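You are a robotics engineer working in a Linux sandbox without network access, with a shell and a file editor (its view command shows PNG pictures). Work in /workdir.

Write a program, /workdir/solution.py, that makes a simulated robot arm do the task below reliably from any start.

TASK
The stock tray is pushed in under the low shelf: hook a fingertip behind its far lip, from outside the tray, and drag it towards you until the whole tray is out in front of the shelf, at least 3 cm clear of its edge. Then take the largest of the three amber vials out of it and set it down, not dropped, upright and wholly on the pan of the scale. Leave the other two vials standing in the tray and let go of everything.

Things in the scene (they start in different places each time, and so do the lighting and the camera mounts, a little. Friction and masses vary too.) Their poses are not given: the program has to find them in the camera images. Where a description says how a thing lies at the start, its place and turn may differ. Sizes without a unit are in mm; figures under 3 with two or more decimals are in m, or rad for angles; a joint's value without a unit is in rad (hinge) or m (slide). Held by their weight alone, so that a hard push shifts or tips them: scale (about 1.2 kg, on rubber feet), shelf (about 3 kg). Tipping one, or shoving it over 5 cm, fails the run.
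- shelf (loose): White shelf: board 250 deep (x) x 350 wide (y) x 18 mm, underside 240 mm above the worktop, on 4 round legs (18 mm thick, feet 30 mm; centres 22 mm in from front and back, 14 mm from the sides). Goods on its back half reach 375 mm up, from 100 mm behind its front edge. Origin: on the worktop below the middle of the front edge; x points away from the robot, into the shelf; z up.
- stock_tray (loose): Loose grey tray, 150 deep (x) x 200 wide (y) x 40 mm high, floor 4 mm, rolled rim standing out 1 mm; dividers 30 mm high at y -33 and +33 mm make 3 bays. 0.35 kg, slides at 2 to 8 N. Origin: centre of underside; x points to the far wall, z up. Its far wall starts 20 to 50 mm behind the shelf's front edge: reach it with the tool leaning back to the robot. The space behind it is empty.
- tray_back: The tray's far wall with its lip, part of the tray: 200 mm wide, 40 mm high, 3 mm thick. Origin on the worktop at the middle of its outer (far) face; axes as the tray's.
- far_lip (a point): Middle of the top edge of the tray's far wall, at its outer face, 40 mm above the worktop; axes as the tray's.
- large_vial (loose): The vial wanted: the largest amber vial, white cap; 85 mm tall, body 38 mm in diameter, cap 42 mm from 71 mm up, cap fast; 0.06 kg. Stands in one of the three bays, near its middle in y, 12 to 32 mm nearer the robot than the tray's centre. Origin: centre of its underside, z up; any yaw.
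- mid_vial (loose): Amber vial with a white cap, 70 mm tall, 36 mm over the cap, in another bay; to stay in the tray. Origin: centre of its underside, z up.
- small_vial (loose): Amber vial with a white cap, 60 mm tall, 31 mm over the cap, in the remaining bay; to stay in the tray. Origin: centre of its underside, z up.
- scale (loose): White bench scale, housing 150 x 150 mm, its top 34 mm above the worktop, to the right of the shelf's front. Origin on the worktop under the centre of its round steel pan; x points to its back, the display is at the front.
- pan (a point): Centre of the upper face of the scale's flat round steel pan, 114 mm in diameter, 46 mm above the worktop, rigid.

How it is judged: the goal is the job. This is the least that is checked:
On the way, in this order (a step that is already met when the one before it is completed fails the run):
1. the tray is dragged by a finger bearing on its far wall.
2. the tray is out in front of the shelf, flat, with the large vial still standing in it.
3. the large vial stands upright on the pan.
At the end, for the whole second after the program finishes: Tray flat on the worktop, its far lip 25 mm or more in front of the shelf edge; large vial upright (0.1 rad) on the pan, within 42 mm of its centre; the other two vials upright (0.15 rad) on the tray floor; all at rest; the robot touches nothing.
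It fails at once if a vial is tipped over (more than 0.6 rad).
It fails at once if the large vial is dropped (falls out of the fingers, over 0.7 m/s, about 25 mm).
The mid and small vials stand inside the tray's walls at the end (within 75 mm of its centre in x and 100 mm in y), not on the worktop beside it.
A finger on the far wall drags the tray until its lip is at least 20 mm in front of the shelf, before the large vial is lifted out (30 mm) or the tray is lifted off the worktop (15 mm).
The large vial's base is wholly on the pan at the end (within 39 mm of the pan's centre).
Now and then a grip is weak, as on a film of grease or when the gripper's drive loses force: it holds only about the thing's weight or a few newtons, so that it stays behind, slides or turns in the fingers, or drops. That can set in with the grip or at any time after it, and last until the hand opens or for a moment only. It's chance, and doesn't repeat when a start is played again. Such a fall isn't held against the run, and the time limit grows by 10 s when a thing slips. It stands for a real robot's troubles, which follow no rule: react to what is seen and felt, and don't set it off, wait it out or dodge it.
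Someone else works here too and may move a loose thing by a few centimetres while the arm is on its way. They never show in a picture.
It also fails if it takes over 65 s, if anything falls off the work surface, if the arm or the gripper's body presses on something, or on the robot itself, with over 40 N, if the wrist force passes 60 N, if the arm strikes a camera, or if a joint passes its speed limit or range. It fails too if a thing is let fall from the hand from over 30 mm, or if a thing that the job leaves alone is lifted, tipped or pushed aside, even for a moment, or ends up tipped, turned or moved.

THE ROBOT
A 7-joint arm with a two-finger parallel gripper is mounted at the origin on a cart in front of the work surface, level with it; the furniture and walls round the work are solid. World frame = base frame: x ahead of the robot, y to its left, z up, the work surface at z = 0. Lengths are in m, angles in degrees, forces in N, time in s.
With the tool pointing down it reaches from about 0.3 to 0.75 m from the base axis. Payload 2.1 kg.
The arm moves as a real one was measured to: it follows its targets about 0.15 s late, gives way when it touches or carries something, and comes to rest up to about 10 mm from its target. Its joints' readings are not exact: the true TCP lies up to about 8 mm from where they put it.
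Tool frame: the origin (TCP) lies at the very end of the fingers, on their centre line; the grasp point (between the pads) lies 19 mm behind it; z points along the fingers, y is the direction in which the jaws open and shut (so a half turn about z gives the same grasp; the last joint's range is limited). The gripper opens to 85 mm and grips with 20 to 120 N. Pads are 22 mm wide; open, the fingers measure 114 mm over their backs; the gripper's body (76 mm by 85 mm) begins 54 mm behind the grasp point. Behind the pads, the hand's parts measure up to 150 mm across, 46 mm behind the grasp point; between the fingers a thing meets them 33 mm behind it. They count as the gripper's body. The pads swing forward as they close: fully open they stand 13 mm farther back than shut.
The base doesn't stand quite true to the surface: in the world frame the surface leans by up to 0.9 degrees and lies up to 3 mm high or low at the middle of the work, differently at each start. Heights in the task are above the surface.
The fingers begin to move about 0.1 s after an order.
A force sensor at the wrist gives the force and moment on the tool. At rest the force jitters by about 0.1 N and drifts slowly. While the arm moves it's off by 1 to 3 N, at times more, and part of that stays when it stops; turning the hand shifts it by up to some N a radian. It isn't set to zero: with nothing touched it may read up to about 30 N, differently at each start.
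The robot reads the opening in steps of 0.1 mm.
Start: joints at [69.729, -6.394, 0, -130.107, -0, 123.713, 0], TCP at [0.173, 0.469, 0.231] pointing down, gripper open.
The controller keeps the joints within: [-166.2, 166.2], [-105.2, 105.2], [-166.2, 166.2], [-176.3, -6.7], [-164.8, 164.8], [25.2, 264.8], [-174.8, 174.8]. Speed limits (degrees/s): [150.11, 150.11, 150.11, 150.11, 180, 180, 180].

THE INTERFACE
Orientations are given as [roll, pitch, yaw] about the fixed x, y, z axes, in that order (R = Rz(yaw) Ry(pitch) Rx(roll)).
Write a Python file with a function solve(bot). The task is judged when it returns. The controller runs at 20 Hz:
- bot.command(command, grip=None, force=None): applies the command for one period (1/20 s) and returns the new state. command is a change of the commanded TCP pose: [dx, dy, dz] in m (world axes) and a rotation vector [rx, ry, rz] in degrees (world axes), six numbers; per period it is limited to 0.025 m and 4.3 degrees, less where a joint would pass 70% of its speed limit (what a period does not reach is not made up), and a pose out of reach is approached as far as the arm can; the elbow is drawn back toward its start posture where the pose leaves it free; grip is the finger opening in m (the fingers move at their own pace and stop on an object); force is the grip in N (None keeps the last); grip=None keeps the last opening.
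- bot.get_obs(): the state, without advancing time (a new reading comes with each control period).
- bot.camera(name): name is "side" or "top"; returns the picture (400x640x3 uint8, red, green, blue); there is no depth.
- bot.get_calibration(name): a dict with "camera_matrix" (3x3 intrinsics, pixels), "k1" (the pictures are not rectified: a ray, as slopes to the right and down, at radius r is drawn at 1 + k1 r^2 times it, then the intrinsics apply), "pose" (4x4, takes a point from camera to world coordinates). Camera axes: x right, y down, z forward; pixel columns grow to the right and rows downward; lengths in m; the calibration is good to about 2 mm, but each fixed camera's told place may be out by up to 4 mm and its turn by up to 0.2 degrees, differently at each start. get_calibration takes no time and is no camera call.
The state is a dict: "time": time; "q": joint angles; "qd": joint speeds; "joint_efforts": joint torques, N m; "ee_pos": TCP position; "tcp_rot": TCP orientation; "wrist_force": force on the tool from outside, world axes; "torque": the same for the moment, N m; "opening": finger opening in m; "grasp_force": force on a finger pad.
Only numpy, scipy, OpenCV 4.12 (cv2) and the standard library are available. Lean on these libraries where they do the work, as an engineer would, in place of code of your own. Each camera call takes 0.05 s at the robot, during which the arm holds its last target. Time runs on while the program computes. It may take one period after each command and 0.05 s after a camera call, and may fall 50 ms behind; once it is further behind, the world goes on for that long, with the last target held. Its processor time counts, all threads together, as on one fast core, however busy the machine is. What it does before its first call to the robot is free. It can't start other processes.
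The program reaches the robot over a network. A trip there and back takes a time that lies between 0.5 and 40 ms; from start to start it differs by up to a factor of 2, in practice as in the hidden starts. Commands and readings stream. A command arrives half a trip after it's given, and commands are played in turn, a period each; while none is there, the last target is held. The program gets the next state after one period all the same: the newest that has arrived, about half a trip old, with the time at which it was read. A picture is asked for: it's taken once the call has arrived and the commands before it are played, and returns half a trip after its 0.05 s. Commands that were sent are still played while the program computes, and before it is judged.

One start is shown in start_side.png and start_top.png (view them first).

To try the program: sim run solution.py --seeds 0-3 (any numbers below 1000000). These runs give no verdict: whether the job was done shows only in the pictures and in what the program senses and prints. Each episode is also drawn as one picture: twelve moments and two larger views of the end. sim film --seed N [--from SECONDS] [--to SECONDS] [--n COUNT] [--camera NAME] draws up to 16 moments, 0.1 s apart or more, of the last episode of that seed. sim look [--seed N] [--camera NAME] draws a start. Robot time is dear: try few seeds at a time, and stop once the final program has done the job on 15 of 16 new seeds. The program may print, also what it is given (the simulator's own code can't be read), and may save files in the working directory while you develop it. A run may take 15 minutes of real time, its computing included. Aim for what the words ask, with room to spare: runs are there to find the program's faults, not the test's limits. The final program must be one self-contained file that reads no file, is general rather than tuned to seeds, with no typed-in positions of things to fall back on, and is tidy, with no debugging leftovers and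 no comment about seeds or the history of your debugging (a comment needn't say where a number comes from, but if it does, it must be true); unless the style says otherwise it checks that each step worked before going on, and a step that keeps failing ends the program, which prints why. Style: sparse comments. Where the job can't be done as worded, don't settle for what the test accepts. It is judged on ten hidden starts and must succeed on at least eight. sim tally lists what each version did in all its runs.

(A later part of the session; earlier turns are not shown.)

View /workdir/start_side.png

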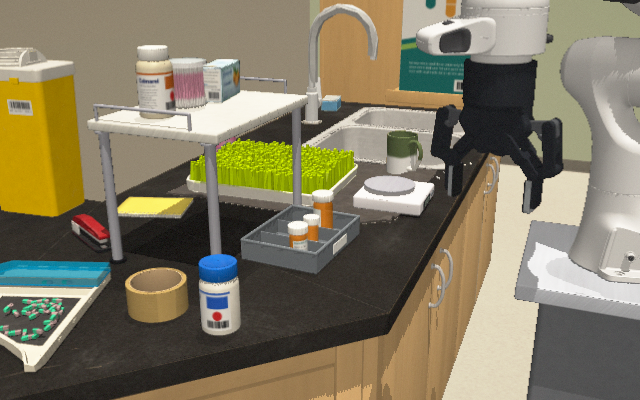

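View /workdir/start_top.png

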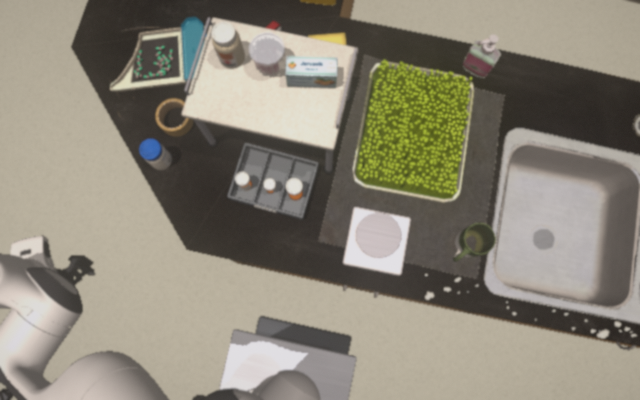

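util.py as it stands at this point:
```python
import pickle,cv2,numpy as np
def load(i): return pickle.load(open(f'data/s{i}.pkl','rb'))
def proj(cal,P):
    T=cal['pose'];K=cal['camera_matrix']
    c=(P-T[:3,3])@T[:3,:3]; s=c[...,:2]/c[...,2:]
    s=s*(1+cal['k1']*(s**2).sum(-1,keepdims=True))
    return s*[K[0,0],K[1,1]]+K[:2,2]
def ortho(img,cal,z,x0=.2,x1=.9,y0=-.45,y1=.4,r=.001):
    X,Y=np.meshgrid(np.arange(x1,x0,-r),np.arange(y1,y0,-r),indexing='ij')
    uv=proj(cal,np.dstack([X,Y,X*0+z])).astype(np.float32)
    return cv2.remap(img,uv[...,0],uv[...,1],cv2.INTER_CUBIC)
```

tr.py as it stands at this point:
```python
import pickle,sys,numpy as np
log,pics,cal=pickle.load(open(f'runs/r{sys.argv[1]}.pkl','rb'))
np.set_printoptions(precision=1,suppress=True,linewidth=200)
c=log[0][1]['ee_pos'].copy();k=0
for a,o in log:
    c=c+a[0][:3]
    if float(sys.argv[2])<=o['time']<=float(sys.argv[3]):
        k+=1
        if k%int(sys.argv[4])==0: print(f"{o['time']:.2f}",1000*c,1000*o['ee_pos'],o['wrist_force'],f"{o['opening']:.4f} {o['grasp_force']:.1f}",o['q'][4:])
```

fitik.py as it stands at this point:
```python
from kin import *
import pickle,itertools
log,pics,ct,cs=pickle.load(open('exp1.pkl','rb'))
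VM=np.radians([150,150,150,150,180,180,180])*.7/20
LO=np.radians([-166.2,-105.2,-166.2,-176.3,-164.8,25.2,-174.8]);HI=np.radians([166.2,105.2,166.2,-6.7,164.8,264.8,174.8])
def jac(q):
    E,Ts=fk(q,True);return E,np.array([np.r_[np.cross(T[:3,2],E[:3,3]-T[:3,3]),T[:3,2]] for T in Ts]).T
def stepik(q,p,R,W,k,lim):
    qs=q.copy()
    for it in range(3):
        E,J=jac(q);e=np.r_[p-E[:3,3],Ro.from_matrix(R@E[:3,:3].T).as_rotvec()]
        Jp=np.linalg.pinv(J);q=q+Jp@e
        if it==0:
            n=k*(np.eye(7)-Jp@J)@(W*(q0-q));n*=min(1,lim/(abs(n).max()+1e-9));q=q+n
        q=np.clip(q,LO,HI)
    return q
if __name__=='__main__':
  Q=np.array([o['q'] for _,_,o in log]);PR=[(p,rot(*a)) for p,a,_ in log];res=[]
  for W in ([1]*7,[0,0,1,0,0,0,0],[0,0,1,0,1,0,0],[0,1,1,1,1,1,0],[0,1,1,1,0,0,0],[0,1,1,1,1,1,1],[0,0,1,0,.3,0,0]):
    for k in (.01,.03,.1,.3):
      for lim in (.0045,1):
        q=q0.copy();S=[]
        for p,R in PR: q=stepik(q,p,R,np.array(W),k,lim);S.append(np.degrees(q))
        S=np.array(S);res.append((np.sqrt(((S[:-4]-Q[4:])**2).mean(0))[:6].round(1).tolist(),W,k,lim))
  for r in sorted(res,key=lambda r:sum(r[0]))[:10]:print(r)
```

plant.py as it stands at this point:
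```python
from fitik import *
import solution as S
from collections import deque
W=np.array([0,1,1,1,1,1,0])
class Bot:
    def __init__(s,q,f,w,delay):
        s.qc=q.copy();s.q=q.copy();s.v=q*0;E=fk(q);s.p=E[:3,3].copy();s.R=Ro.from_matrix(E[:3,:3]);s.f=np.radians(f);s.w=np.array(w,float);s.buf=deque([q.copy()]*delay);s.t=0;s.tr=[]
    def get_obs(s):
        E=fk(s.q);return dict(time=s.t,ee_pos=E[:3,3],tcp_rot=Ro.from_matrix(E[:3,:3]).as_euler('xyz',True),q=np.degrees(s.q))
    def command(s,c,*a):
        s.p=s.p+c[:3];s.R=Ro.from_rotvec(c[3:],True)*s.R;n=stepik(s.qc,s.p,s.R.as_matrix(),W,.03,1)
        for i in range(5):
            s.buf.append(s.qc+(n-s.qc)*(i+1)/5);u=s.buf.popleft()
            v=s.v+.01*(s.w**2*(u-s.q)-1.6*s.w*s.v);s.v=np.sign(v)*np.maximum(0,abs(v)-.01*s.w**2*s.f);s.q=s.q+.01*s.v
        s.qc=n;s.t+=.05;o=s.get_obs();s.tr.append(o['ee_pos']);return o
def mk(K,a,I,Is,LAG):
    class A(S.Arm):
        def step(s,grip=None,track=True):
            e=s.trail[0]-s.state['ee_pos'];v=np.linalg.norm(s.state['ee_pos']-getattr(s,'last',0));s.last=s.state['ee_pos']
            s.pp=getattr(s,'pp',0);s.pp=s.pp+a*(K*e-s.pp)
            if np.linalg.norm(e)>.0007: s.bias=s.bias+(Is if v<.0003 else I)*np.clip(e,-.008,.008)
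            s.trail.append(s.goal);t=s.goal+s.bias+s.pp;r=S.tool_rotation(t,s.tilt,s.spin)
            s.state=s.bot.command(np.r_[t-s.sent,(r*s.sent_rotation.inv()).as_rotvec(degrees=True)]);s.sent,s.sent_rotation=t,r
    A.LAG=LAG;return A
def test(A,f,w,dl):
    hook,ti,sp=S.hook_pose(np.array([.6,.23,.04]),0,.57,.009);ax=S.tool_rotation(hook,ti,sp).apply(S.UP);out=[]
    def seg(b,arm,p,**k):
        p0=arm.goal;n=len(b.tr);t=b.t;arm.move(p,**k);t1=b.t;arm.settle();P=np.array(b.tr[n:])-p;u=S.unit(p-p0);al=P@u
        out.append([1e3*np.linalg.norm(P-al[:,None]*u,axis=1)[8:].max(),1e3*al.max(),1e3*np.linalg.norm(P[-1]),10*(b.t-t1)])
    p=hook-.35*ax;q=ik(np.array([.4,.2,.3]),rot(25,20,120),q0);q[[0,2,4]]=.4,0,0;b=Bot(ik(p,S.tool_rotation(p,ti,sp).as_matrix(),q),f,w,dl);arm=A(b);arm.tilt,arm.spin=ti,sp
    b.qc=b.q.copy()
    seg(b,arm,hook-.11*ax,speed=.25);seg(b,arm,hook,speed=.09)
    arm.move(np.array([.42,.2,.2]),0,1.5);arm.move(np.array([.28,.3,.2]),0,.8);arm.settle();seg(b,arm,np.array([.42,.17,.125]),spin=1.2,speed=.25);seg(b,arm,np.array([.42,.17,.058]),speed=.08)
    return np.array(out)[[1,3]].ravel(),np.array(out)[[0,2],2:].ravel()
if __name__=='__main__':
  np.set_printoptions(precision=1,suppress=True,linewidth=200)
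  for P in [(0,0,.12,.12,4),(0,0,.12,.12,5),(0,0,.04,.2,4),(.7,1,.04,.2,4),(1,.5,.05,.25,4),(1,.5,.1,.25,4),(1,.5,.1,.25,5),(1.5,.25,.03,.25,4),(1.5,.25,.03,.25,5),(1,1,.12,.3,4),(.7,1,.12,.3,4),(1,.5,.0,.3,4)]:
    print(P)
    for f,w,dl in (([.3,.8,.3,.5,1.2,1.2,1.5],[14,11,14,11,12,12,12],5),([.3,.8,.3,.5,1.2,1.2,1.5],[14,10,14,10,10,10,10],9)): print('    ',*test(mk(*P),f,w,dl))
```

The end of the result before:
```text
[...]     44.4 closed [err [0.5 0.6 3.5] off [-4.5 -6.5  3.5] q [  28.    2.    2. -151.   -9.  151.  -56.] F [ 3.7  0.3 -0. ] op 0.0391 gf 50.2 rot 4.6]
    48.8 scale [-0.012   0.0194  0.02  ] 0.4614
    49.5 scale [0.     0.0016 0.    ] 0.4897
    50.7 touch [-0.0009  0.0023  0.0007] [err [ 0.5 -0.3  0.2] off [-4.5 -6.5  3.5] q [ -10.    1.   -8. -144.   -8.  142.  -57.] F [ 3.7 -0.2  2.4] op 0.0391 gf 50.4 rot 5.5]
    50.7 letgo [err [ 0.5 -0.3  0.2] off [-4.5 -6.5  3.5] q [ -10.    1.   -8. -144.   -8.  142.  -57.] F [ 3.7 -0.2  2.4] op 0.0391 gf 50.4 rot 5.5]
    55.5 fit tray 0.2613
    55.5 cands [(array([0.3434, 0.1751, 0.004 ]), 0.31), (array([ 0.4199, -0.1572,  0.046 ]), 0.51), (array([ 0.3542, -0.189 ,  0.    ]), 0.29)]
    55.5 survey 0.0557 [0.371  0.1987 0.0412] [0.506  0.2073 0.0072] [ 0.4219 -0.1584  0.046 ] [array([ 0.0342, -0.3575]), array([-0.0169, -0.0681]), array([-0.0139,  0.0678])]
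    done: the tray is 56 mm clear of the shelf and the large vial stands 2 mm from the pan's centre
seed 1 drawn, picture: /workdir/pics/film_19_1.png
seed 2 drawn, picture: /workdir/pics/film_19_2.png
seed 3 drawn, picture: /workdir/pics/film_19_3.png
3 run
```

```bash
cd /workdir; cat > pv.py <<'E'
import pickle,sys,numpy as np,cv2
from util import proj
ims=[]
for a in sys.argv[1:]:
    sd,t=a.split(':');log,pics,cal=pickle.load(open(f'runs/r{sd}.pkl','rb'))
    for n in('top','side'):
        _,im,o=min([p for p in pics if p[0]==n],key=lambda p:abs(p[2]['time']-float(t)))
        c=proj(cal[n],np.array([.43,.06,.06]))-[140,80];z=cv2.warpAffine(im,np.array([[3,0,-3*c[0]],[0,3,-3*c[1]]]),(840,480),flags=cv2.INTER_CUBIC)
        z=(255*(z/255.)**.75).astype(np.uint8);cv2.putText(z,f"{sd} {o['time']:.1f}",(5,25),0,.8,(255,0,0),2);ims.append(z)
cv2.imwrite('o.png',np.vstack([np.hstack(ims[i:i+2]) for i in range(0,len(ims),2)])[...,::-1])
E
python pv.py 2:50 3:20.2 3:41.2; python tr.py 1 9.2 13 2;  python tr.py 1 3 5.2 2; python tr.py 2 27.5 30 1
```

View /workdir/o.png

```text
9.30 [582.  156.1 127.5] [575.  154.6 118.4] [ 0.5 -4.6 -2.6] 0.0400 0.0 [   6.2  185.3 -171.1]
9.40 [589.7 158.1 132.5] [575.2 154.7 118.6] [ 0.  -4.7 -3.4] 0.0400 0.0 [   6.2  185.4 -171.1]
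9.50 [594.5 159.3 132.6] [579.1 156.  122.4] [-0.3 -4.8 -3.8] 0.0400 0.0 [   6.1  185.4 -171.1]
9.60 [594.7 159.1 125.4] [587.1 158.6 130.1] [ 0.3 -4.  -1.9] 0.0400 0.0 [   6.   185.4 -171. ]
9.70 [592.1 157.9 113.5] [591.2 160.1 133.8] [ 1.  -4.4 -1.3] 0.0400 0.0 [   5.9  185.2 -170.9]
9.80 [592.1 157.5 103.4] [589.5 159.  127.9] [ 0.6 -4.9 -0.4] 0.0400 0.0 [   5.8  185.2 -170.9]
9.90 [597.6 159.4  94.4] [585.5 156.3 114.2] [ 0.3 -4.9 -2.7] 0.0400 0.0 [   5.6  185.4 -170.8]
10.00 [607.5 163.5  90.4] [583.6 154.3 101.3] [ 0.3 -4.7 -3.2] 0.0400 0.0 [   5.4  186.4 -170.7]
10.10 [617.3 168.1  89. ] [586.5 155.5  92.3] [ 0.1 -5.  -3.5] 0.0400 0.0 [   5.1  187.4 -170.5]
10.20 [625.  170.6  85.5] [596.2 159.9  89.3] [ 0.1 -4.4 -2.3] 0.0400 0.0 [   4.9  187.4 -170.3]
10.30 [627.3 170.1  76.4] [608.7 164.8  90. ] [ 1.8 -5.1 -2.2] 0.0400 0.0 [   4.8  187.5 -170.2]
10.40 [625.2 168.1  63.4] [617.2 167.4  87.3] [ 1.3 -4.4 -1.9] 0.0400 0.0 [   4.7  187.5 -170.2]
10.50 [624.3 166.8  52.6] [617.8 167.4  76.6] [ 1.6 -4.5 -2.4] 0.0400 0.0 [   4.7  187.5 -170.1]
10.60 [628.8 167.9  45.6] [614.9 165.   62.2] [ 1.4 -4.5 -3. ] 0.0400 0.0 [   4.6  188.4 -170. ]
10.70 [637.6 171.4  44.7] [613.6 163.   49.4] [-0.5 -5.2 -3. ] 0.0400 0.0 [   4.4  189.9 -169.9]
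10.80 [645.4 175.3  45.4] [619.  164.5  45.7] [-1.  -4.2 -3.3] 0.0400 0.0 [   4.2  190.7 -169.8]
10.90 [648.9 176.9  42.4] [628.8 168.   46.2] [ 0.2 -4.3 -2.5] 0.0400 0.0 [   4.   190.7 -169.6]
11.00 [646.1 175.9  35.8] [638.7 171.8  47.8] [-6.  -6.4 -3. ] 0.0400 0.0 [   3.9  190.7 -169.6]
11.10 [640.8 173.5  29.8] [640.6 173.2  43.2] [ 0.4 -4.4 -2. ] 0.0400 0.0 [   3.8  190.7 -169.5]
11.20 [638.1 171.8  27.7] [638.4 172.6  35.4] [ 0.  -4.3 -2.4] 0.0400 0.0 [   3.8  190.7 -169.4]
11.30 [639.5 171.7  30.9] [635.  171.5  27.5] [ 0.  -4.1 -3.1] 0.0400 0.0 [   3.8  190.9 -169.4]
11.40 [642.5 172.4  36.9] [634.  170.7  24.4] [ 0.5 -4.6 -3.7] 0.0400 0.0 [   3.8  191.2 -169.3]
11.50 [644.5 173.3  41.5] [635.8 170.7  25.9] [-0.  -4.9 -3.4] 0.0400 0.0 [   3.7  191.3 -169.3]
11.60 [643.8 173.5  42.6] [640.2 171.9  30.3] [-0.3 -4.5 -3.1] 0.0400 0.0 [   3.6  191.3 -169.2]
11.70 [640.1 172.7  39.8] [644.1 173.2  35.7] [ 0.4 -4.5 -3. ] 0.0400 0.0 [   3.5  191.3 -169.1]
11.80 [635.9 171.5  34.9] [644.9 173.6  37.8] [ 0.6 -4.5 -2.2] 0.0400 0.0 [   3.5  191.3 -169.1]
11.90 [633.3 170.7  31.4] [641.7 172.8  35.1] [ 0.6 -4.2 -1.5] 0.0400 0.0 [   3.4  191.3 -169. ]
12.00 [634.8 171.   32. ] [635.3 171.1  29.8] [ 0.9 -5.2 -3.3] 0.0400 0.0 [   3.4  191.3 -169. ]
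12.10 [639.9 172.3  35.8] [631.2 170.1  26.7] [ 0.2 -4.5 -3.7] 0.0400 0.0 [   3.3  191.6 -168.9]
12.20 [644.8 173.4  39.5] [631.7 170.4  27.2] [-0.  -4.4 -3. ] 0.0400 0.0 [   3.2  191.6 -168.8]
12.30 [646.5 173.7  40.7] [636.4 171.8  31. ] [ 0.5 -4.7 -2.8] 0.0400 0.0 [   3.2  191.6 -168.8]
12.40 [643.7 172.7  38.2] [642.5 173.5  36.2] [ 0.8 -4.8 -2. ] 0.0400 0.0 [   3.1  191.6 -168.7]
12.50 [638.2 171.   33.6] [644.9 174.   38.3] [ 0.2 -4.5 -2. ] 0.0400 0.0 [   3.1  191.6 -168.7]
12.60 [634.3 170.   30.1] [642.9 173.1  36.4] [ 0.7 -4.1 -1.8] 0.0400 0.0 [   3.1  191.6 -168.7]
3.09 [496.9 128.2 331. ] [481.1 124.7 329.9] [ 1.  -5.3 -3.7] 0.0854 0.0 [ -20.3  130.7 -137.2]
3.19 [521.  136.3 329.8] [483.7 123.7 330.1] [ 0.9 -5.4 -3.5] 0.0854 0.0 [ -20.3  131.3 -138.4]
3.29 [549.7 144.3 325.9] [493. 129. 333.] [ 0.2 -4.2 -2.7] 0.0854 0.0 [ -20.3  134.1 -139.5]
3.39 [574.3 148.7 319.2] [512.6 137.4 334.1] [ 0.4 -5.6 -1.7] 0.0854 0.0 [ -20.3  140.  -140.9]
3.49 [587.4 148.9 313.3] [537.5 144.8 329.1] [-0.1 -5.  -2.5] 0.0854 0.0 [ -20.3  147.7 -142.5]
3.59 [590.8 148.4 312.4] [560.5 148.5 317.5] [ 0.7 -4.4 -4.1] 0.0854 0.0 [ -19.9  155.  -144. ]
3.69 [592.8 150.  318.6] [575.5 148.3 304.8] [ 0.2 -4.8 -5.1] 0.0854 0.0 [ -18.8  159.4 -145.4]
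3.79 [590.3 152.4 324.1] [584.8 147.3 302. ] [ 1.4 -4.8 -4.6] 0.0854 0.0 [ -17.7  160.9 -146.5]
3.89 [583.2 154.1 327.5] [590.6 149.3 311. ] [ 0.4 -5.3 -2.7] 0.0854 0.0 [ -16.9  160.9 -147.3]
3.99 [577.3 153.2 326.7] [592.7 153.4 320.2] [ 0.4 -4.6 -2.1] 0.0854 0.0 [ -16.6  160.9 -147.6]
4.09 [573.7 149.7 320.9] [590.  156.9 324.2] [ 0.7 -4.2 -2.3] 0.0854 0.0 [ -16.6  160.8 -147.6]
4.19 [572.1 145.8 315.6] [585.  156.3 323. ] [ 0.1 -4.4 -1.9] 0.0854 0.0 [ -16.6  160.8 -147.6]
4.29 [574.5 144.9 314.7] [579.1 151.1 316.2] [ 0.5 -4.6 -2.3] 0.0854 0.0 [ -16.6  160.8 -147.6]
4.39 [579.8 148.4 319.2] [575.1 145.2 309.7] [-0.2 -5.2 -2.6] 0.0854 0.0 [ -16.6  160.8 -147.7]
4.49 [584.9 154.  324.7] [575.  143.5 309.3] [ 0.3 -5.  -3. ] 0.0854 0.0 [ -16.2  160.8 -148. ]
4.59 [587.6 157.3 327.5] [577.1 147.5 315. ] [ 0.4 -5.5 -2.8] 0.0854 0.0 [ -15.2  160.8 -148.8]
4.69 [587.3 155.7 324.4] [580.4 154.2 323.9] [ 1.  -5.3 -2.7] 0.0854 0.0 [ -14.   160.8 -149.6]
5.03 [575.4 147.8 318.7] [583.6 154.9 321.9] [ 0.4 -4.9 -2.6] 0.0854 0.0 [ -12.5  160.8 -150.8]
5.13 [550.2 140.3 318.5] [583.2 153.8 320.6] [ 0.9 -4.1 -1.4] 0.0854 0.0 [ -12.6  160.8 -150.8]
Traceback (most recent call last):
  File "/workdir/pv.py", line 5, in <module>
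    sd,t=a.split(':');log,pics,cal=pickle.load(open(f'runs/r{sd}.pkl','rb'))
                                               ~~~~^^^^^^^^^^^^^^^^^^^^^^^^
FileNotFoundError: [Errno 2] No such file or directory: 'runs/r2.pkl'
Traceback (most recent call last):
  File "/workdir/tr.py", line 2, in <module>
    log,pics,cal=pickle.load(open(f'runs/r{sys.argv[1]}.pkl','rb'))
                             ~~~~^^^^^^^^^^^^^^^^^^^^^^^^^^^^^^^^^
FileNotFoundError: [Errno 2] No such file or directory: 'runs/r2.pkl'
```

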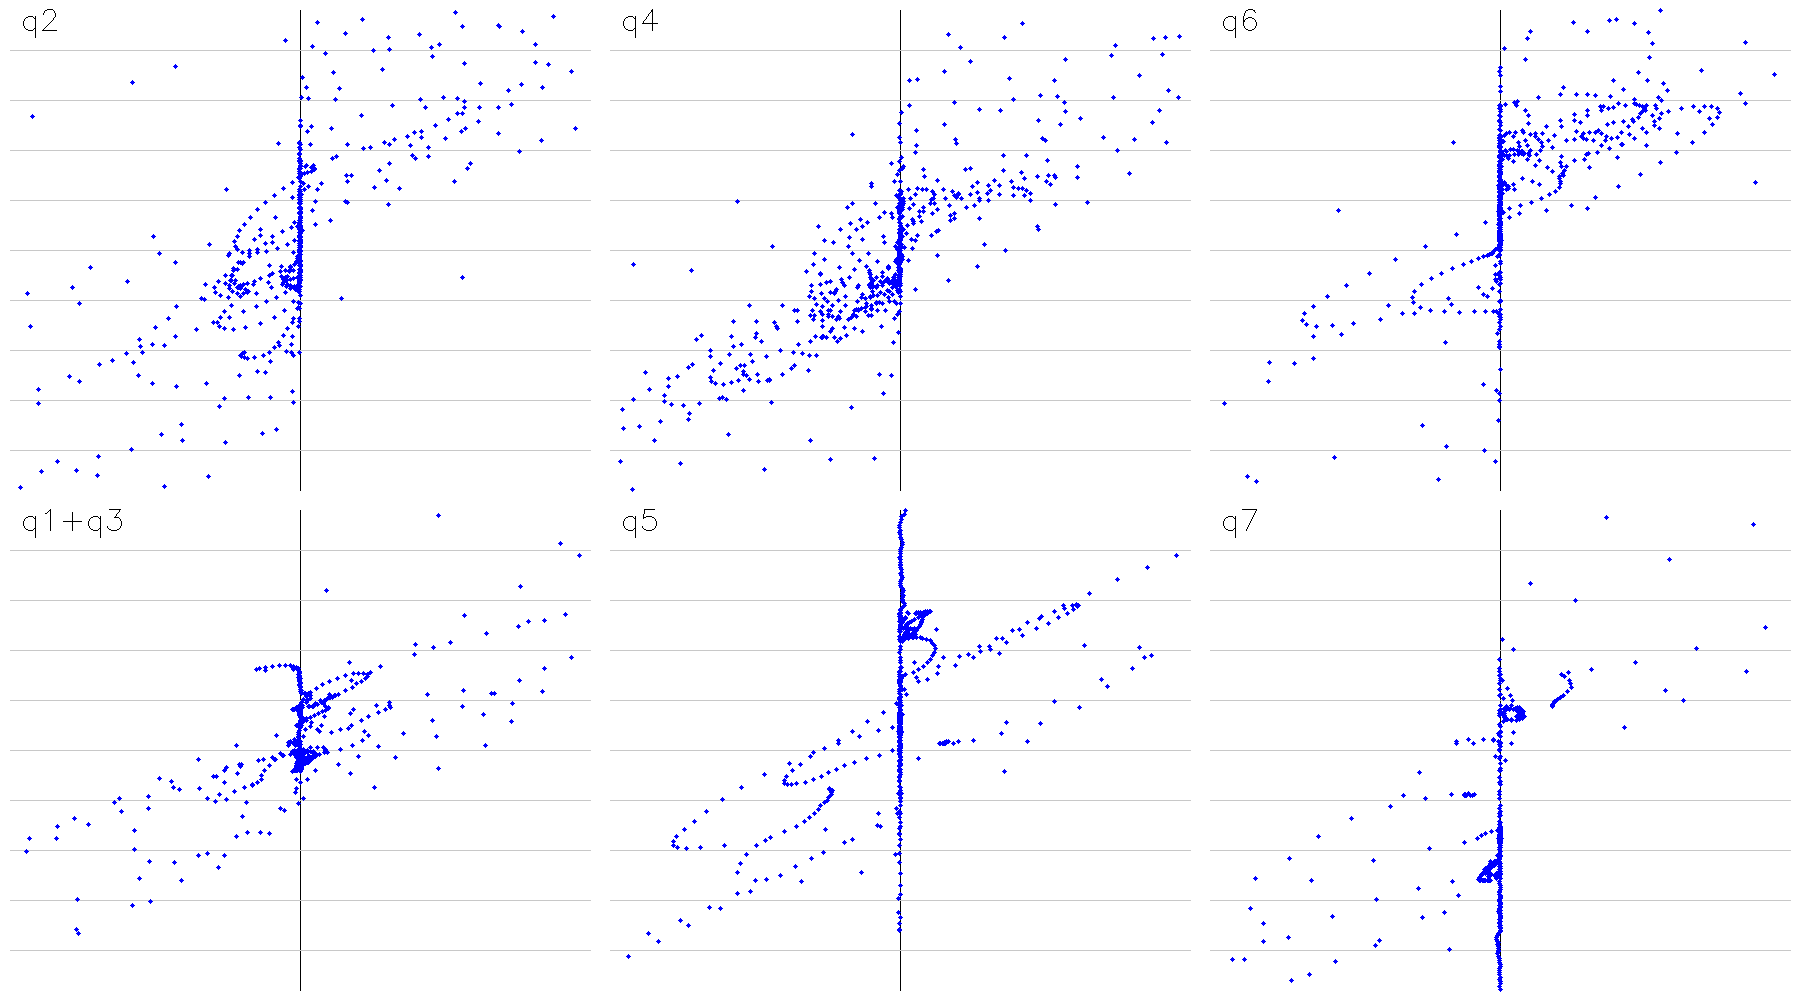

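```bash
cd /workdir; python pv.py 3:20.2 3:41.2 1:37.5; cat > idn2.py <<'E'
from fitik import *
from scipy.optimize import least_squares
from scipy.ndimage import uniform_filter1d as uf
W=np.array([0,1,1,1,1,1,0])
def rec(sd):
    log,pics,cal=pickle.load(open(f'runs/r{sd}.pkl','rb'))
    E=fk(q0);p=E[:3,3].copy();R=Ro.from_matrix(E[:3,:3]);q=q0.copy();C=[];Q=[];T=[]
    for a,o in log:
        p=p+a[0][:3];R=Ro.from_rotvec(a[0][3:],True)*R;qn=stepik(q,p,R.as_matrix(),W,.03,1)
        r=(abs(qn-q)/VM).max()
        if r>.9 or np.linalg.norm(a[0][3:])>4.1: print(sd,round(o['time'],2),(abs(qn-q)/VM).argmax()+1,round(r,2),np.linalg.norm(a[0][3:]).round(1),end=' | ')
        q=qn;C.append(np.degrees(q));Q.append(o['q']);T.append(o['time'])
    print();return map(np.array,(C,Q,T))
def simj(c,T,q,P):
    Td,w,z,f=P;v=0;out=[];dt=.01;t=np.arange(T[0],T[-1]+.02,dt)
    tt=np.c_[T-.05,T-1e-4].ravel();cv=np.c_[np.r_[c[0],c[:-1]],c].ravel();o=np.argsort(tt,kind='stable')
    for u in np.interp(t-Td,tt[o],cv[o]):
        v2=v+dt*(w*w*(u-q)-2*z*w*v);v=np.sign(v2)*max(0,abs(v2)-dt*w*w*f);q+=v*dt;out.append(q)
    return np.interp(T,t,out)
for sd in (0,1,3):
  C,Q,T=rec(sd);C[:,0]+=C[:,2];Q[:,0]+=Q[:,2]
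  for j in (0,1,3,5):
    m=(T>6)&(T<16)|(T>23)&(T<33)
    def res(P):
        r=simj(C[:,j],T,Q[0,j],P)-Q[:,j];return (r-uf(r,60))[m]
    r=least_squares(res,[.08,12,.6,.5],diff_step=.03,x_scale=[.02,3,.2,.2],loss='soft_l1',f_scale=.2);print(sd,j+1,r.x.round(3),r.fun.std().round(3))
E
python idn2.py
```

View /workdir/o.png

View /workdir/pics/film_19_2.png

```text
0 6.46 5 2.0 0.0 | 0 6.51 5 1.35 0.0 | 0 17.82 6 1.01 2.9 | 0 17.87 6 1.07 3.1 | 0 17.92 6 1.1 3.3 | 0 17.97 6 1.07 3.4 | 0 18.02 6 1.01 3.3 | 0 18.07 6 0.93 3.1 | 
0 1 [-0.02   6.826  0.635  0.59 ] 0.2
0 2 [0.099 8.675 0.581 1.088] 0.22
0 4 [0.064 7.101 0.591 0.915] 0.208
0 6 [ 0.175 25.116  0.663  1.172] 0.223
1 17.67 6 1.03 2.7 | 1 17.72 6 1.12 3.0 | 1 17.77 6 1.16 3.3 | 1 17.82 6 1.15 3.3 | 1 17.87 6 1.07 3.3 | 1 17.92 6 0.95 3.0 | 
1 1 [0.009 7.391 0.631 0.256] 0.11
1 2 [0.095 8.482 0.592 0.955] 0.224
1 4 [ 0.153 39.527  2.205  0.343] 0.325
1 6 [ 0.109 10.337  0.504  1.454] 0.219
3 7.05 3 2.29 0.1 | 3 7.1 5 2.29 0.1 | 3 16.88 6 1.03 2.5 | 3 16.93 6 1.14 2.9 | 3 16.98 6 1.21 3.1 | 3 17.03 6 1.21 3.2 | 3 17.08 6 1.13 3.2 | 3 17.13 6 1.03 3.1 | 3 17.18 6 0.9 2.9 | 3 24.18 1 1.06 0.1 | 3 24.23 3 3.16 0.1 | 3 24.28 5 2.69 0.1 | 3 35.29 6 1.03 2.7 | 3 35.34 6 1.14 3.1 | 3 35.39 6 1.21 3.3 | 3 35.44 6 1.21 3.4 | 3 35.49 6 1.15 3.3 | 3 35.54 6 1.03 3.1 | 
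3 1 [0.114 7.421 0.556 0.602] 0.891
3 2 [0.095 8.837 0.511 1.133] 0.761
3 4 [ 0.134 19.448  1.158  0.566] 0.455
3 6 [0.104 9.821 0.405 1.486] 0.499
/workdir/idn2.py:18: RuntimeWarning: overflow encountered in scalar multiply
  v2=v+dt*(w*w*(u-q)-2*z*w*v);v=np.sign(v2)*max(0,abs(v2)-dt*w*w*f);q+=v*dt;out.append(q)
/workdir/idn2.py:18: RuntimeWarning: invalid value encountered in scalar add
  v2=v+dt*(w*w*(u-q)-2*z*w*v);v=np.sign(v2)*max(0,abs(v2)-dt*w*w*f);q+=v*dt;out.append(q)
scipy/optimize/_lsq/least_squares.py:235: RuntimeWarning: overflow encountered in square
  z = (f / f_scale) ** 2
```

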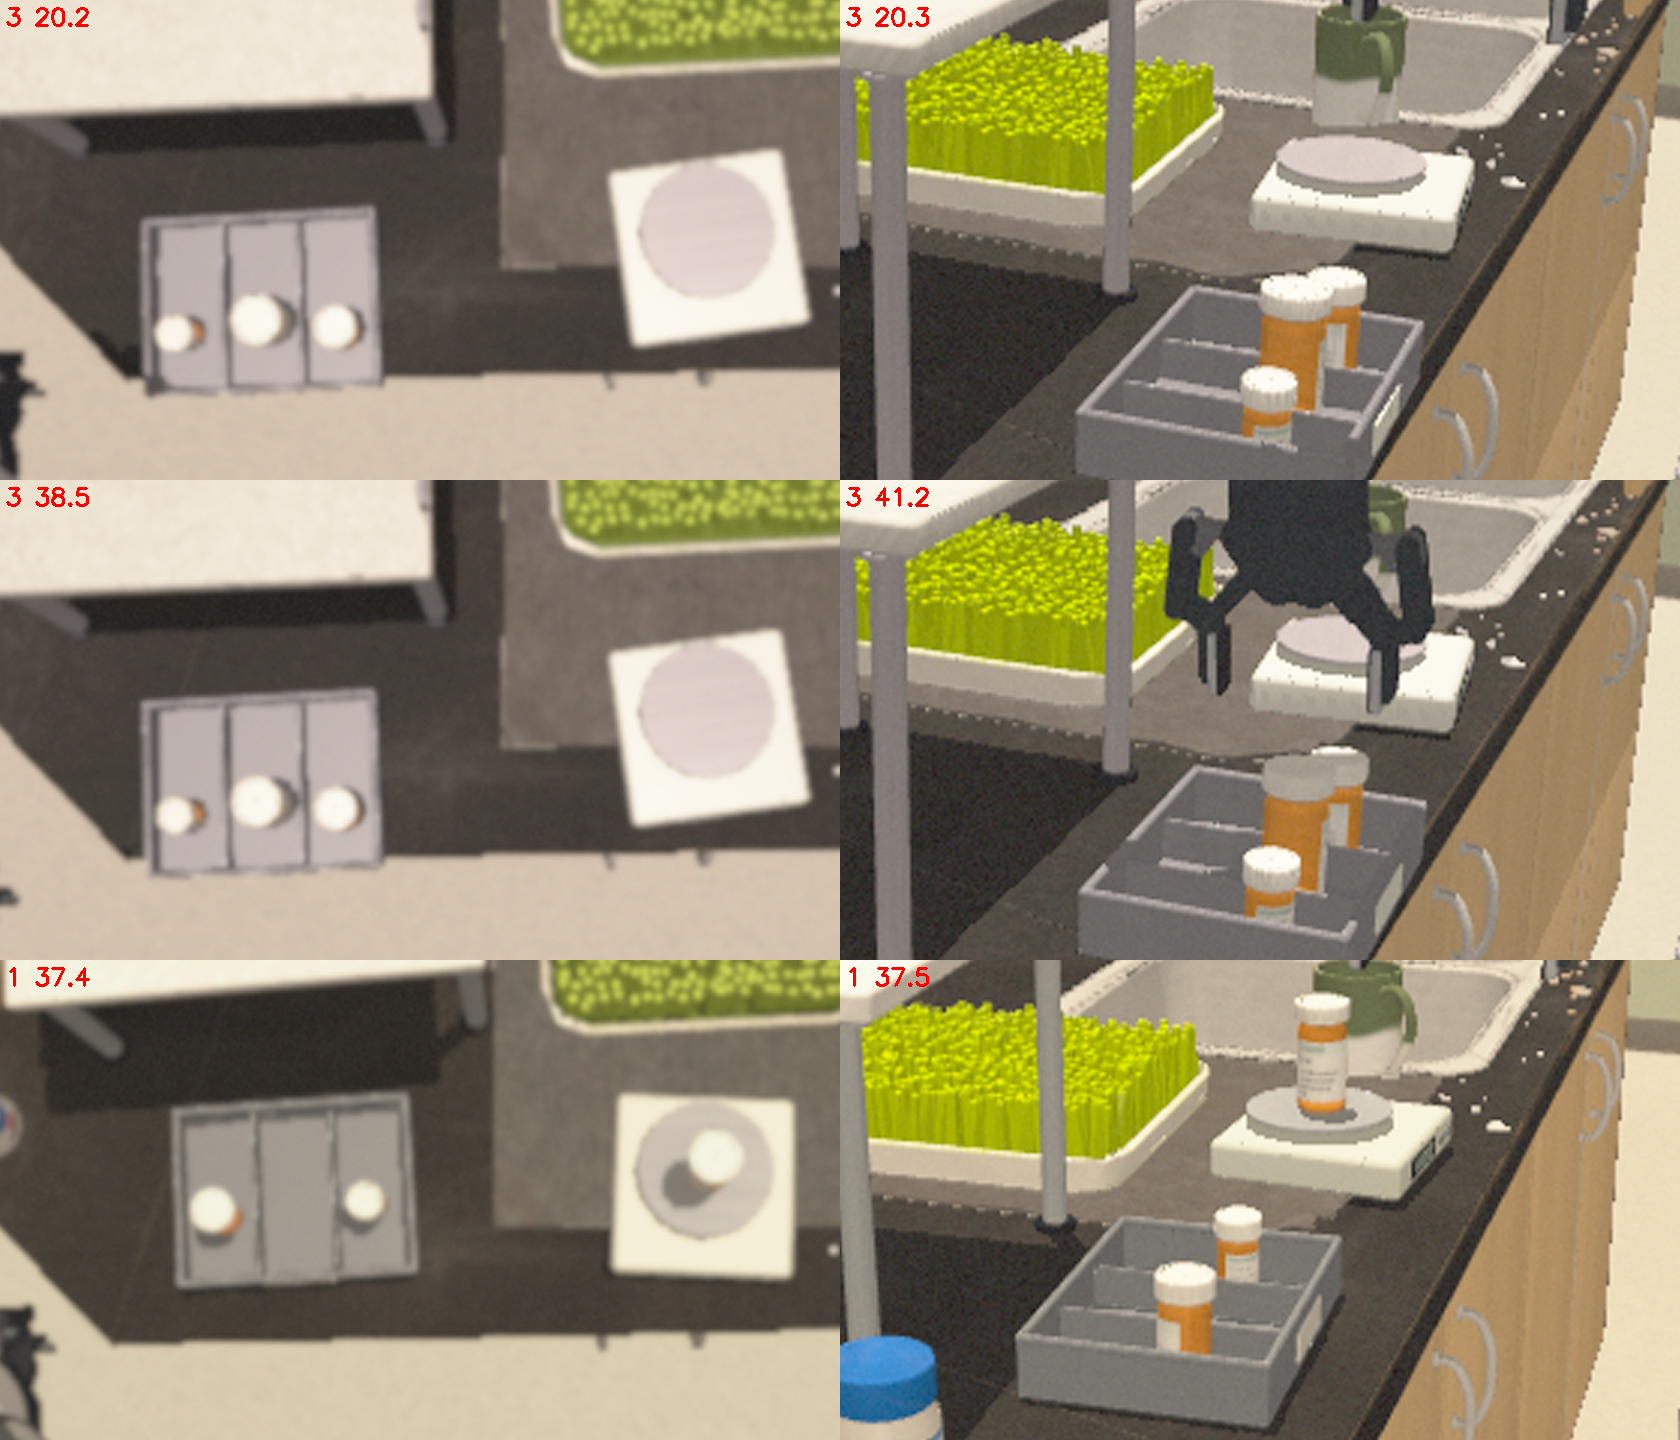

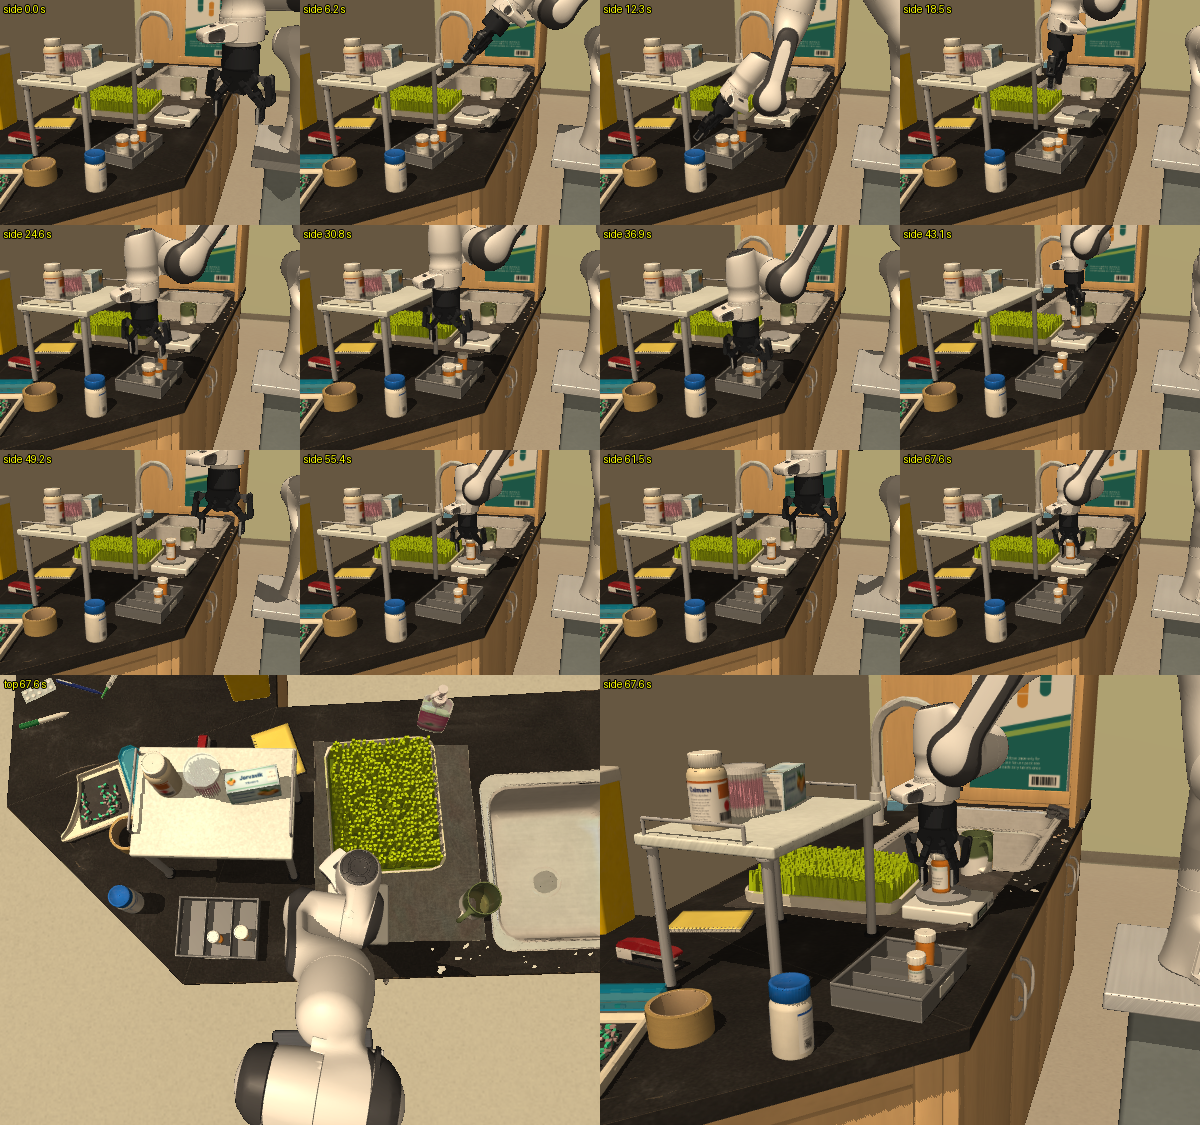

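```bash
cd /workdir; sed -i 's/1.6\*s.w\*s.v/1.12*s.w*s.v/' plant.py; cat > tune.py <<'E'
from plant import *
from multiprocessing import Pool
import itertools
PL=(([.3,1.05,.3,.8,1.3,1.4,1.5],[8,8.6,8,8,10,10,10],8),([.2,.8,.2,.4,1.2,1.2,1.5],[8,8.6,8,8,10,10,10],11),([.3,1.2,.3,.6,1.3,1.5,1.5],[8,8.6,8,9,10,10,10],9))
def ev(P):
    R=[test(mk(*P),*p) for p in PL];A=np.array([r[0] for r in R]);B=np.array([r[1] for r in R])
    return (2*A[:,0]+A[:,1].clip(0)+2*A[:,2]+.5*A[:,4]+A[:,6]+.1*(A[:,3]+A[:,7])+.3*(B[:,0]+B[:,2])).mean(),P,A.mean(0),B.mean(0)
if __name__=='__main__':
  np.set_printoptions(precision=1,suppress=True,linewidth=200)
  G=[(K,a,I,Is,L) for (K,a) in((0,0),(.4,1),(1,.12),(1.5,.08),(.6,.4)) for I in(.02,.05,.09) for Is in(.08,.16) for L in(4,5,6)]
  R=sorted(Pool(4).map(ev,G+[(1.5,.25,.03,.22,5),(0,0,.12,.12,4)]),key=lambda r:r[0])
  for r in R[:14]+[r for r in R if r[1] in((1.5,.25,.03,.22,5),(0,0,.12,.12,4))]:print(round(r[0],1),*r[1:])
E
OMP_NUM_THREADS=1 python tune.py
```

```text
multiprocessing.pool.RemoteTraceback: 
"""
Traceback (most recent call last):
  File "/workdir/tune.py", line 6, in ev
    R=[test(mk(*P),*p) for p in PL];A=np.array([r[0] for r in R]);B=np.array([r[1] for r in R])
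       ~~~~^^^^^^^^^^^
  File "/workdir/plant.py", line 32, in test
    seg(b,arm,hook-.11*ax,speed=.25);seg(b,arm,hook,speed=.09)
    ~~~^^^^^^^^^^^^^^^^^^^^^^^^^^^^^
  File "/workdir/plant.py", line 28, in seg
    p0=arm.goal;n=len(b.tr);t=b.t;arm.move(p,**k);t1=b.t;arm.settle();P=np.array(b.tr[n:])-p;u=S.unit(p-p0);al=P@u
                                  ~~~~~~~~^^^^^^^
  File "/workdir/solution.py", line 393, in move
    self.step(touching=touching)
    ~~~~~~~~~^^^^^^^^^^^^^^^^^^^
TypeError: mk.<locals>.A.step() got an unexpected keyword argument 'touching'
"""

The above exception was the direct cause of the following exception:

Traceback (most recent call last):
  File "/workdir/tune.py", line 11, in <module>
    R=sorted(Pool(4).map(ev,G+[(1.5,.25,.03,.22,5),(0,0,.12,.12,4)]),key=lambda r:r[0])
             ~~~~~~~~~~~^^^^^^^^^^^^^^^^^^^^^^^^^^^^^^^^^^^^^^^^^^^^
TypeError: mk.<locals>.A.step() got an unexpected keyword argument 'touching'
```

```bash
cd /workdir; sed -i 's/def step(s,grip=None,track=True)/def step(s,grip=None,touching=False)/; s/s.pp=getattr/s.moved=v;e=np.clip(e,-.008,.008);s.pp=getattr/' plant.py; OMP_NUM_THREADS=1 python tune.py
```

```text
14.6 (0, 0, 0.09, 0.16, 6) [ 1.9 -1.5  1.9  3.8  7.7 -0.1  1.1  4. ] [ 2.2 12.   2.2 10.2]
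15.5 (0, 0, 0.09, 0.08, 6) [ 2.3 -1.5  1.8  4.2  8.1 -0.   1.1  4.2] [ 2.3 12.   2.2 10.3]
16.9 (0, 0, 0.05, 0.16, 6) [ 1.8 -0.7  1.7  5.  10.2 -0.8  1.9  8.5] [ 2.5 11.5  2.5 10.7]
17.0 (0.4, 1, 0.09, 0.16, 6) [ 3.8 -1.1  1.6  3.5  5.9 -0.1  1.3  4.8] [ 2.2 12.   2.  10.8]
17.1 (0.4, 1, 0.09, 0.08, 6) [ 3.7 -1.1  1.6  3.7  5.1 -0.3  1.4  5.7] [ 2.2 12.   3.1 12. ]
18.8 (1, 0.12, 0.02, 0.08, 6) [ 4.2 -1.4  1.7  5.2  3.7 -1.3  1.8  5.3] [ 2.9 12.   4.3 12. ]
18.9 (1, 0.12, 0.02, 0.16, 6) [ 4.6 -1.3  1.7  4.7  4.1 -1.4  1.7  3.5] [ 2.9 12.   3.  12. ]
19.0 (1.5, 0.08, 0.02, 0.08, 6) [ 4.6 -1.4  1.7  4.8  4.3 -1.4  1.9  3.5] [ 2.6 12.   2.2 12. ]
19.1 (1.5, 0.08, 0.05, 0.08, 6) [ 4.4 -1.1  1.5  4.   5.4 -0.1  2.1  7.2] [ 2.4 12.   2.4 12. ]
19.1 (0.4, 1, 0.05, 0.16, 6) [ 4.9 -1.   1.2  3.8  6.7 -0.6  0.9  6. ] [ 3.  12.   2.4 12. ]
19.5 (0, 0, 0.05, 0.08, 6) [ 2.3 -1.4  2.3  7.5  9.7 -1.   2.1  8.5] [ 3.1 11.5  2.7 10.7]
19.6 (0.6, 0.4, 0.05, 0.08, 6) [ 5.2 -1.2  1.6  3.   4.2 -0.5  1.2  5.2] [ 3.1 12.   3.4 11.5]
19.6 (1.5, 0.08, 0.05, 0.16, 6) [ 4.6 -1.1  1.5  3.8  5.2  0.3  2.   6.2] [ 2.4 12.   3.9 12. ]
19.7 (1.5, 0.08, 0.02, 0.16, 6) [ 4.9 -1.4  1.8  4.5  5.2 -1.1  1.6  3. ] [ 2.6 12.   2.  12. ]
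40.7 (0, 0, 0.12, 0.12, 4) [ 7.1  3.9  4.7 12.   6.4  5.6  3.9 12. ] [ 2.6 12.  10.  12. ]
44.1 (1.5, 0.25, 0.03, 0.22, 5) [11.3  0.8  3.3 10.2  7.7  3.6  3.5 12. ] [ 5.9 12.   9.4 12. ]
```

```bash
cd /workdir; python - <<'E'
s=open('plant.py').read()
s=s.replace("def mk(K,a,I,Is,LAG):","def mk(K,a,I,Is,LAG,cut=9):").replace("s.moved=v;","s.moved=v;d=s.goal-s.trail[0];nd=np.linalg.norm(d);e=e-d*(d@e)/(nd*nd+cut*cut);")
open('plant.py','w').write(s)
s=open('tune.py').read()
s=s.replace("G=[(K,a,I,Is,L) for (K,a) in((0,0),(.4,1),(1,.12),(1.5,.08),(.6,.4)) for I in(.02,.05,.09) for Is in(.08,.16) for L in(4,5,6)]","G=[(K,a,I,I*m,L,c) for (K,a) in((0,0),(.3,1)) for I in(.07,.1,.14) for m in(1,1.8) for L in(5,6) for c in(.002,.01,.025,9)]")
open('tune.py','w').write(s)
E
OMP_NUM_THREADS=1 python tune.py
```

```text
14.3 (0, 0, 0.07, 0.12600000000000003, 6, 9) [ 1.7 -1.   1.5  4.8  9.6 -0.4  1.   6.2] [ 1.9 12.   1.6  9.3]
15.0 (0, 0, 0.1, 0.18000000000000002, 6, 9) [ 2.3 -1.4  1.7  3.8  6.4 -0.2  1.6  5.8] [ 2.2 12.   2.  11.7]
15.2 (0, 0, 0.07, 0.07, 6, 9) [ 1.7 -1.4  1.9  4.5  9.6 -0.5  1.1  6. ] [ 2.  12.   1.7  9.3]
15.3 (0, 0, 0.1, 0.1, 6, 9) [ 2.3 -1.4  1.7  4.   6.6 -0.2  1.7  3. ] [ 2.3 12.   2.8 12. ]
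15.4 (0, 0, 0.07, 0.12600000000000003, 5, 0.002) [ 1.6 -0.2  1.4  2.7 10.7 -1.3  1.5 10.3] [ 2.2 11.7  2.3 12. ]
15.6 (0, 0, 0.07, 0.07, 5, 0.01) [ 1.6  0.6  1.5  2.7 10.2 -1.1  1.5  6.3] [ 2.4 11.5  2.  11. ]
15.8 (0, 0, 0.07, 0.07, 5, 0.002) [ 1.6 -0.3  1.4  2.7 10.1 -1.8  2.  10.5] [ 2.4 11.8  2.2 11.7]
15.9 (0, 0, 0.07, 0.12600000000000003, 6, 0.025) [ 1.7 -1.1  1.7  4.2 10.6 -1.1  1.5  6.8] [ 2.1 11.8  2.  11.8]
16.0 (0, 0, 0.07, 0.07, 6, 0.025) [ 1.7 -1.1  1.7  4.7 10.1 -1.3  1.6  6.8] [ 2.3 11.8  2.  11.2]
17.5 (0, 0, 0.07, 0.07, 6, 0.01) [ 2.  -0.7  1.8  5.8 10.1 -1.6  1.9  9.8] [ 2.6 11.8  2.2 11.5]
17.5 (0, 0, 0.07, 0.12600000000000003, 5, 0.025) [ 2.4  1.   1.4  5.7 10.   1.6  1.6  6.3] [ 1.6 11.8  1.9  9. ]
17.5 (0, 0, 0.07, 0.12600000000000003, 6, 0.002) [ 2.1 -0.2  1.7  5.7 10.5 -1.3  1.6 11. ] [ 2.5 11.8  2.4 12. ]
17.7 (0, 0, 0.07, 0.07, 6, 0.002) [ 2.  -0.5  1.6  5.7 10.1 -2.1  2.4 11.2] [ 2.7 11.8  2.3 12. ]
17.8 (0, 0, 0.07, 0.12600000000000003, 6, 0.01) [ 2.1 -0.4  1.8  5.8 10.7 -1.6  1.9  9.2] [ 2.4 11.8  2.2 12. ]
40.7 (0, 0, 0.12, 0.12, 4) [ 7.1  3.9  4.7 12.   6.4  5.6  3.9 12. ] [ 2.6 12.  10.  12. ]
44.1 (1.5, 0.25, 0.03, 0.22, 5) [11.3  0.8  3.3 10.2  7.7  3.6  3.5 12. ] [ 5.9 12.   9.4 12. ]
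```

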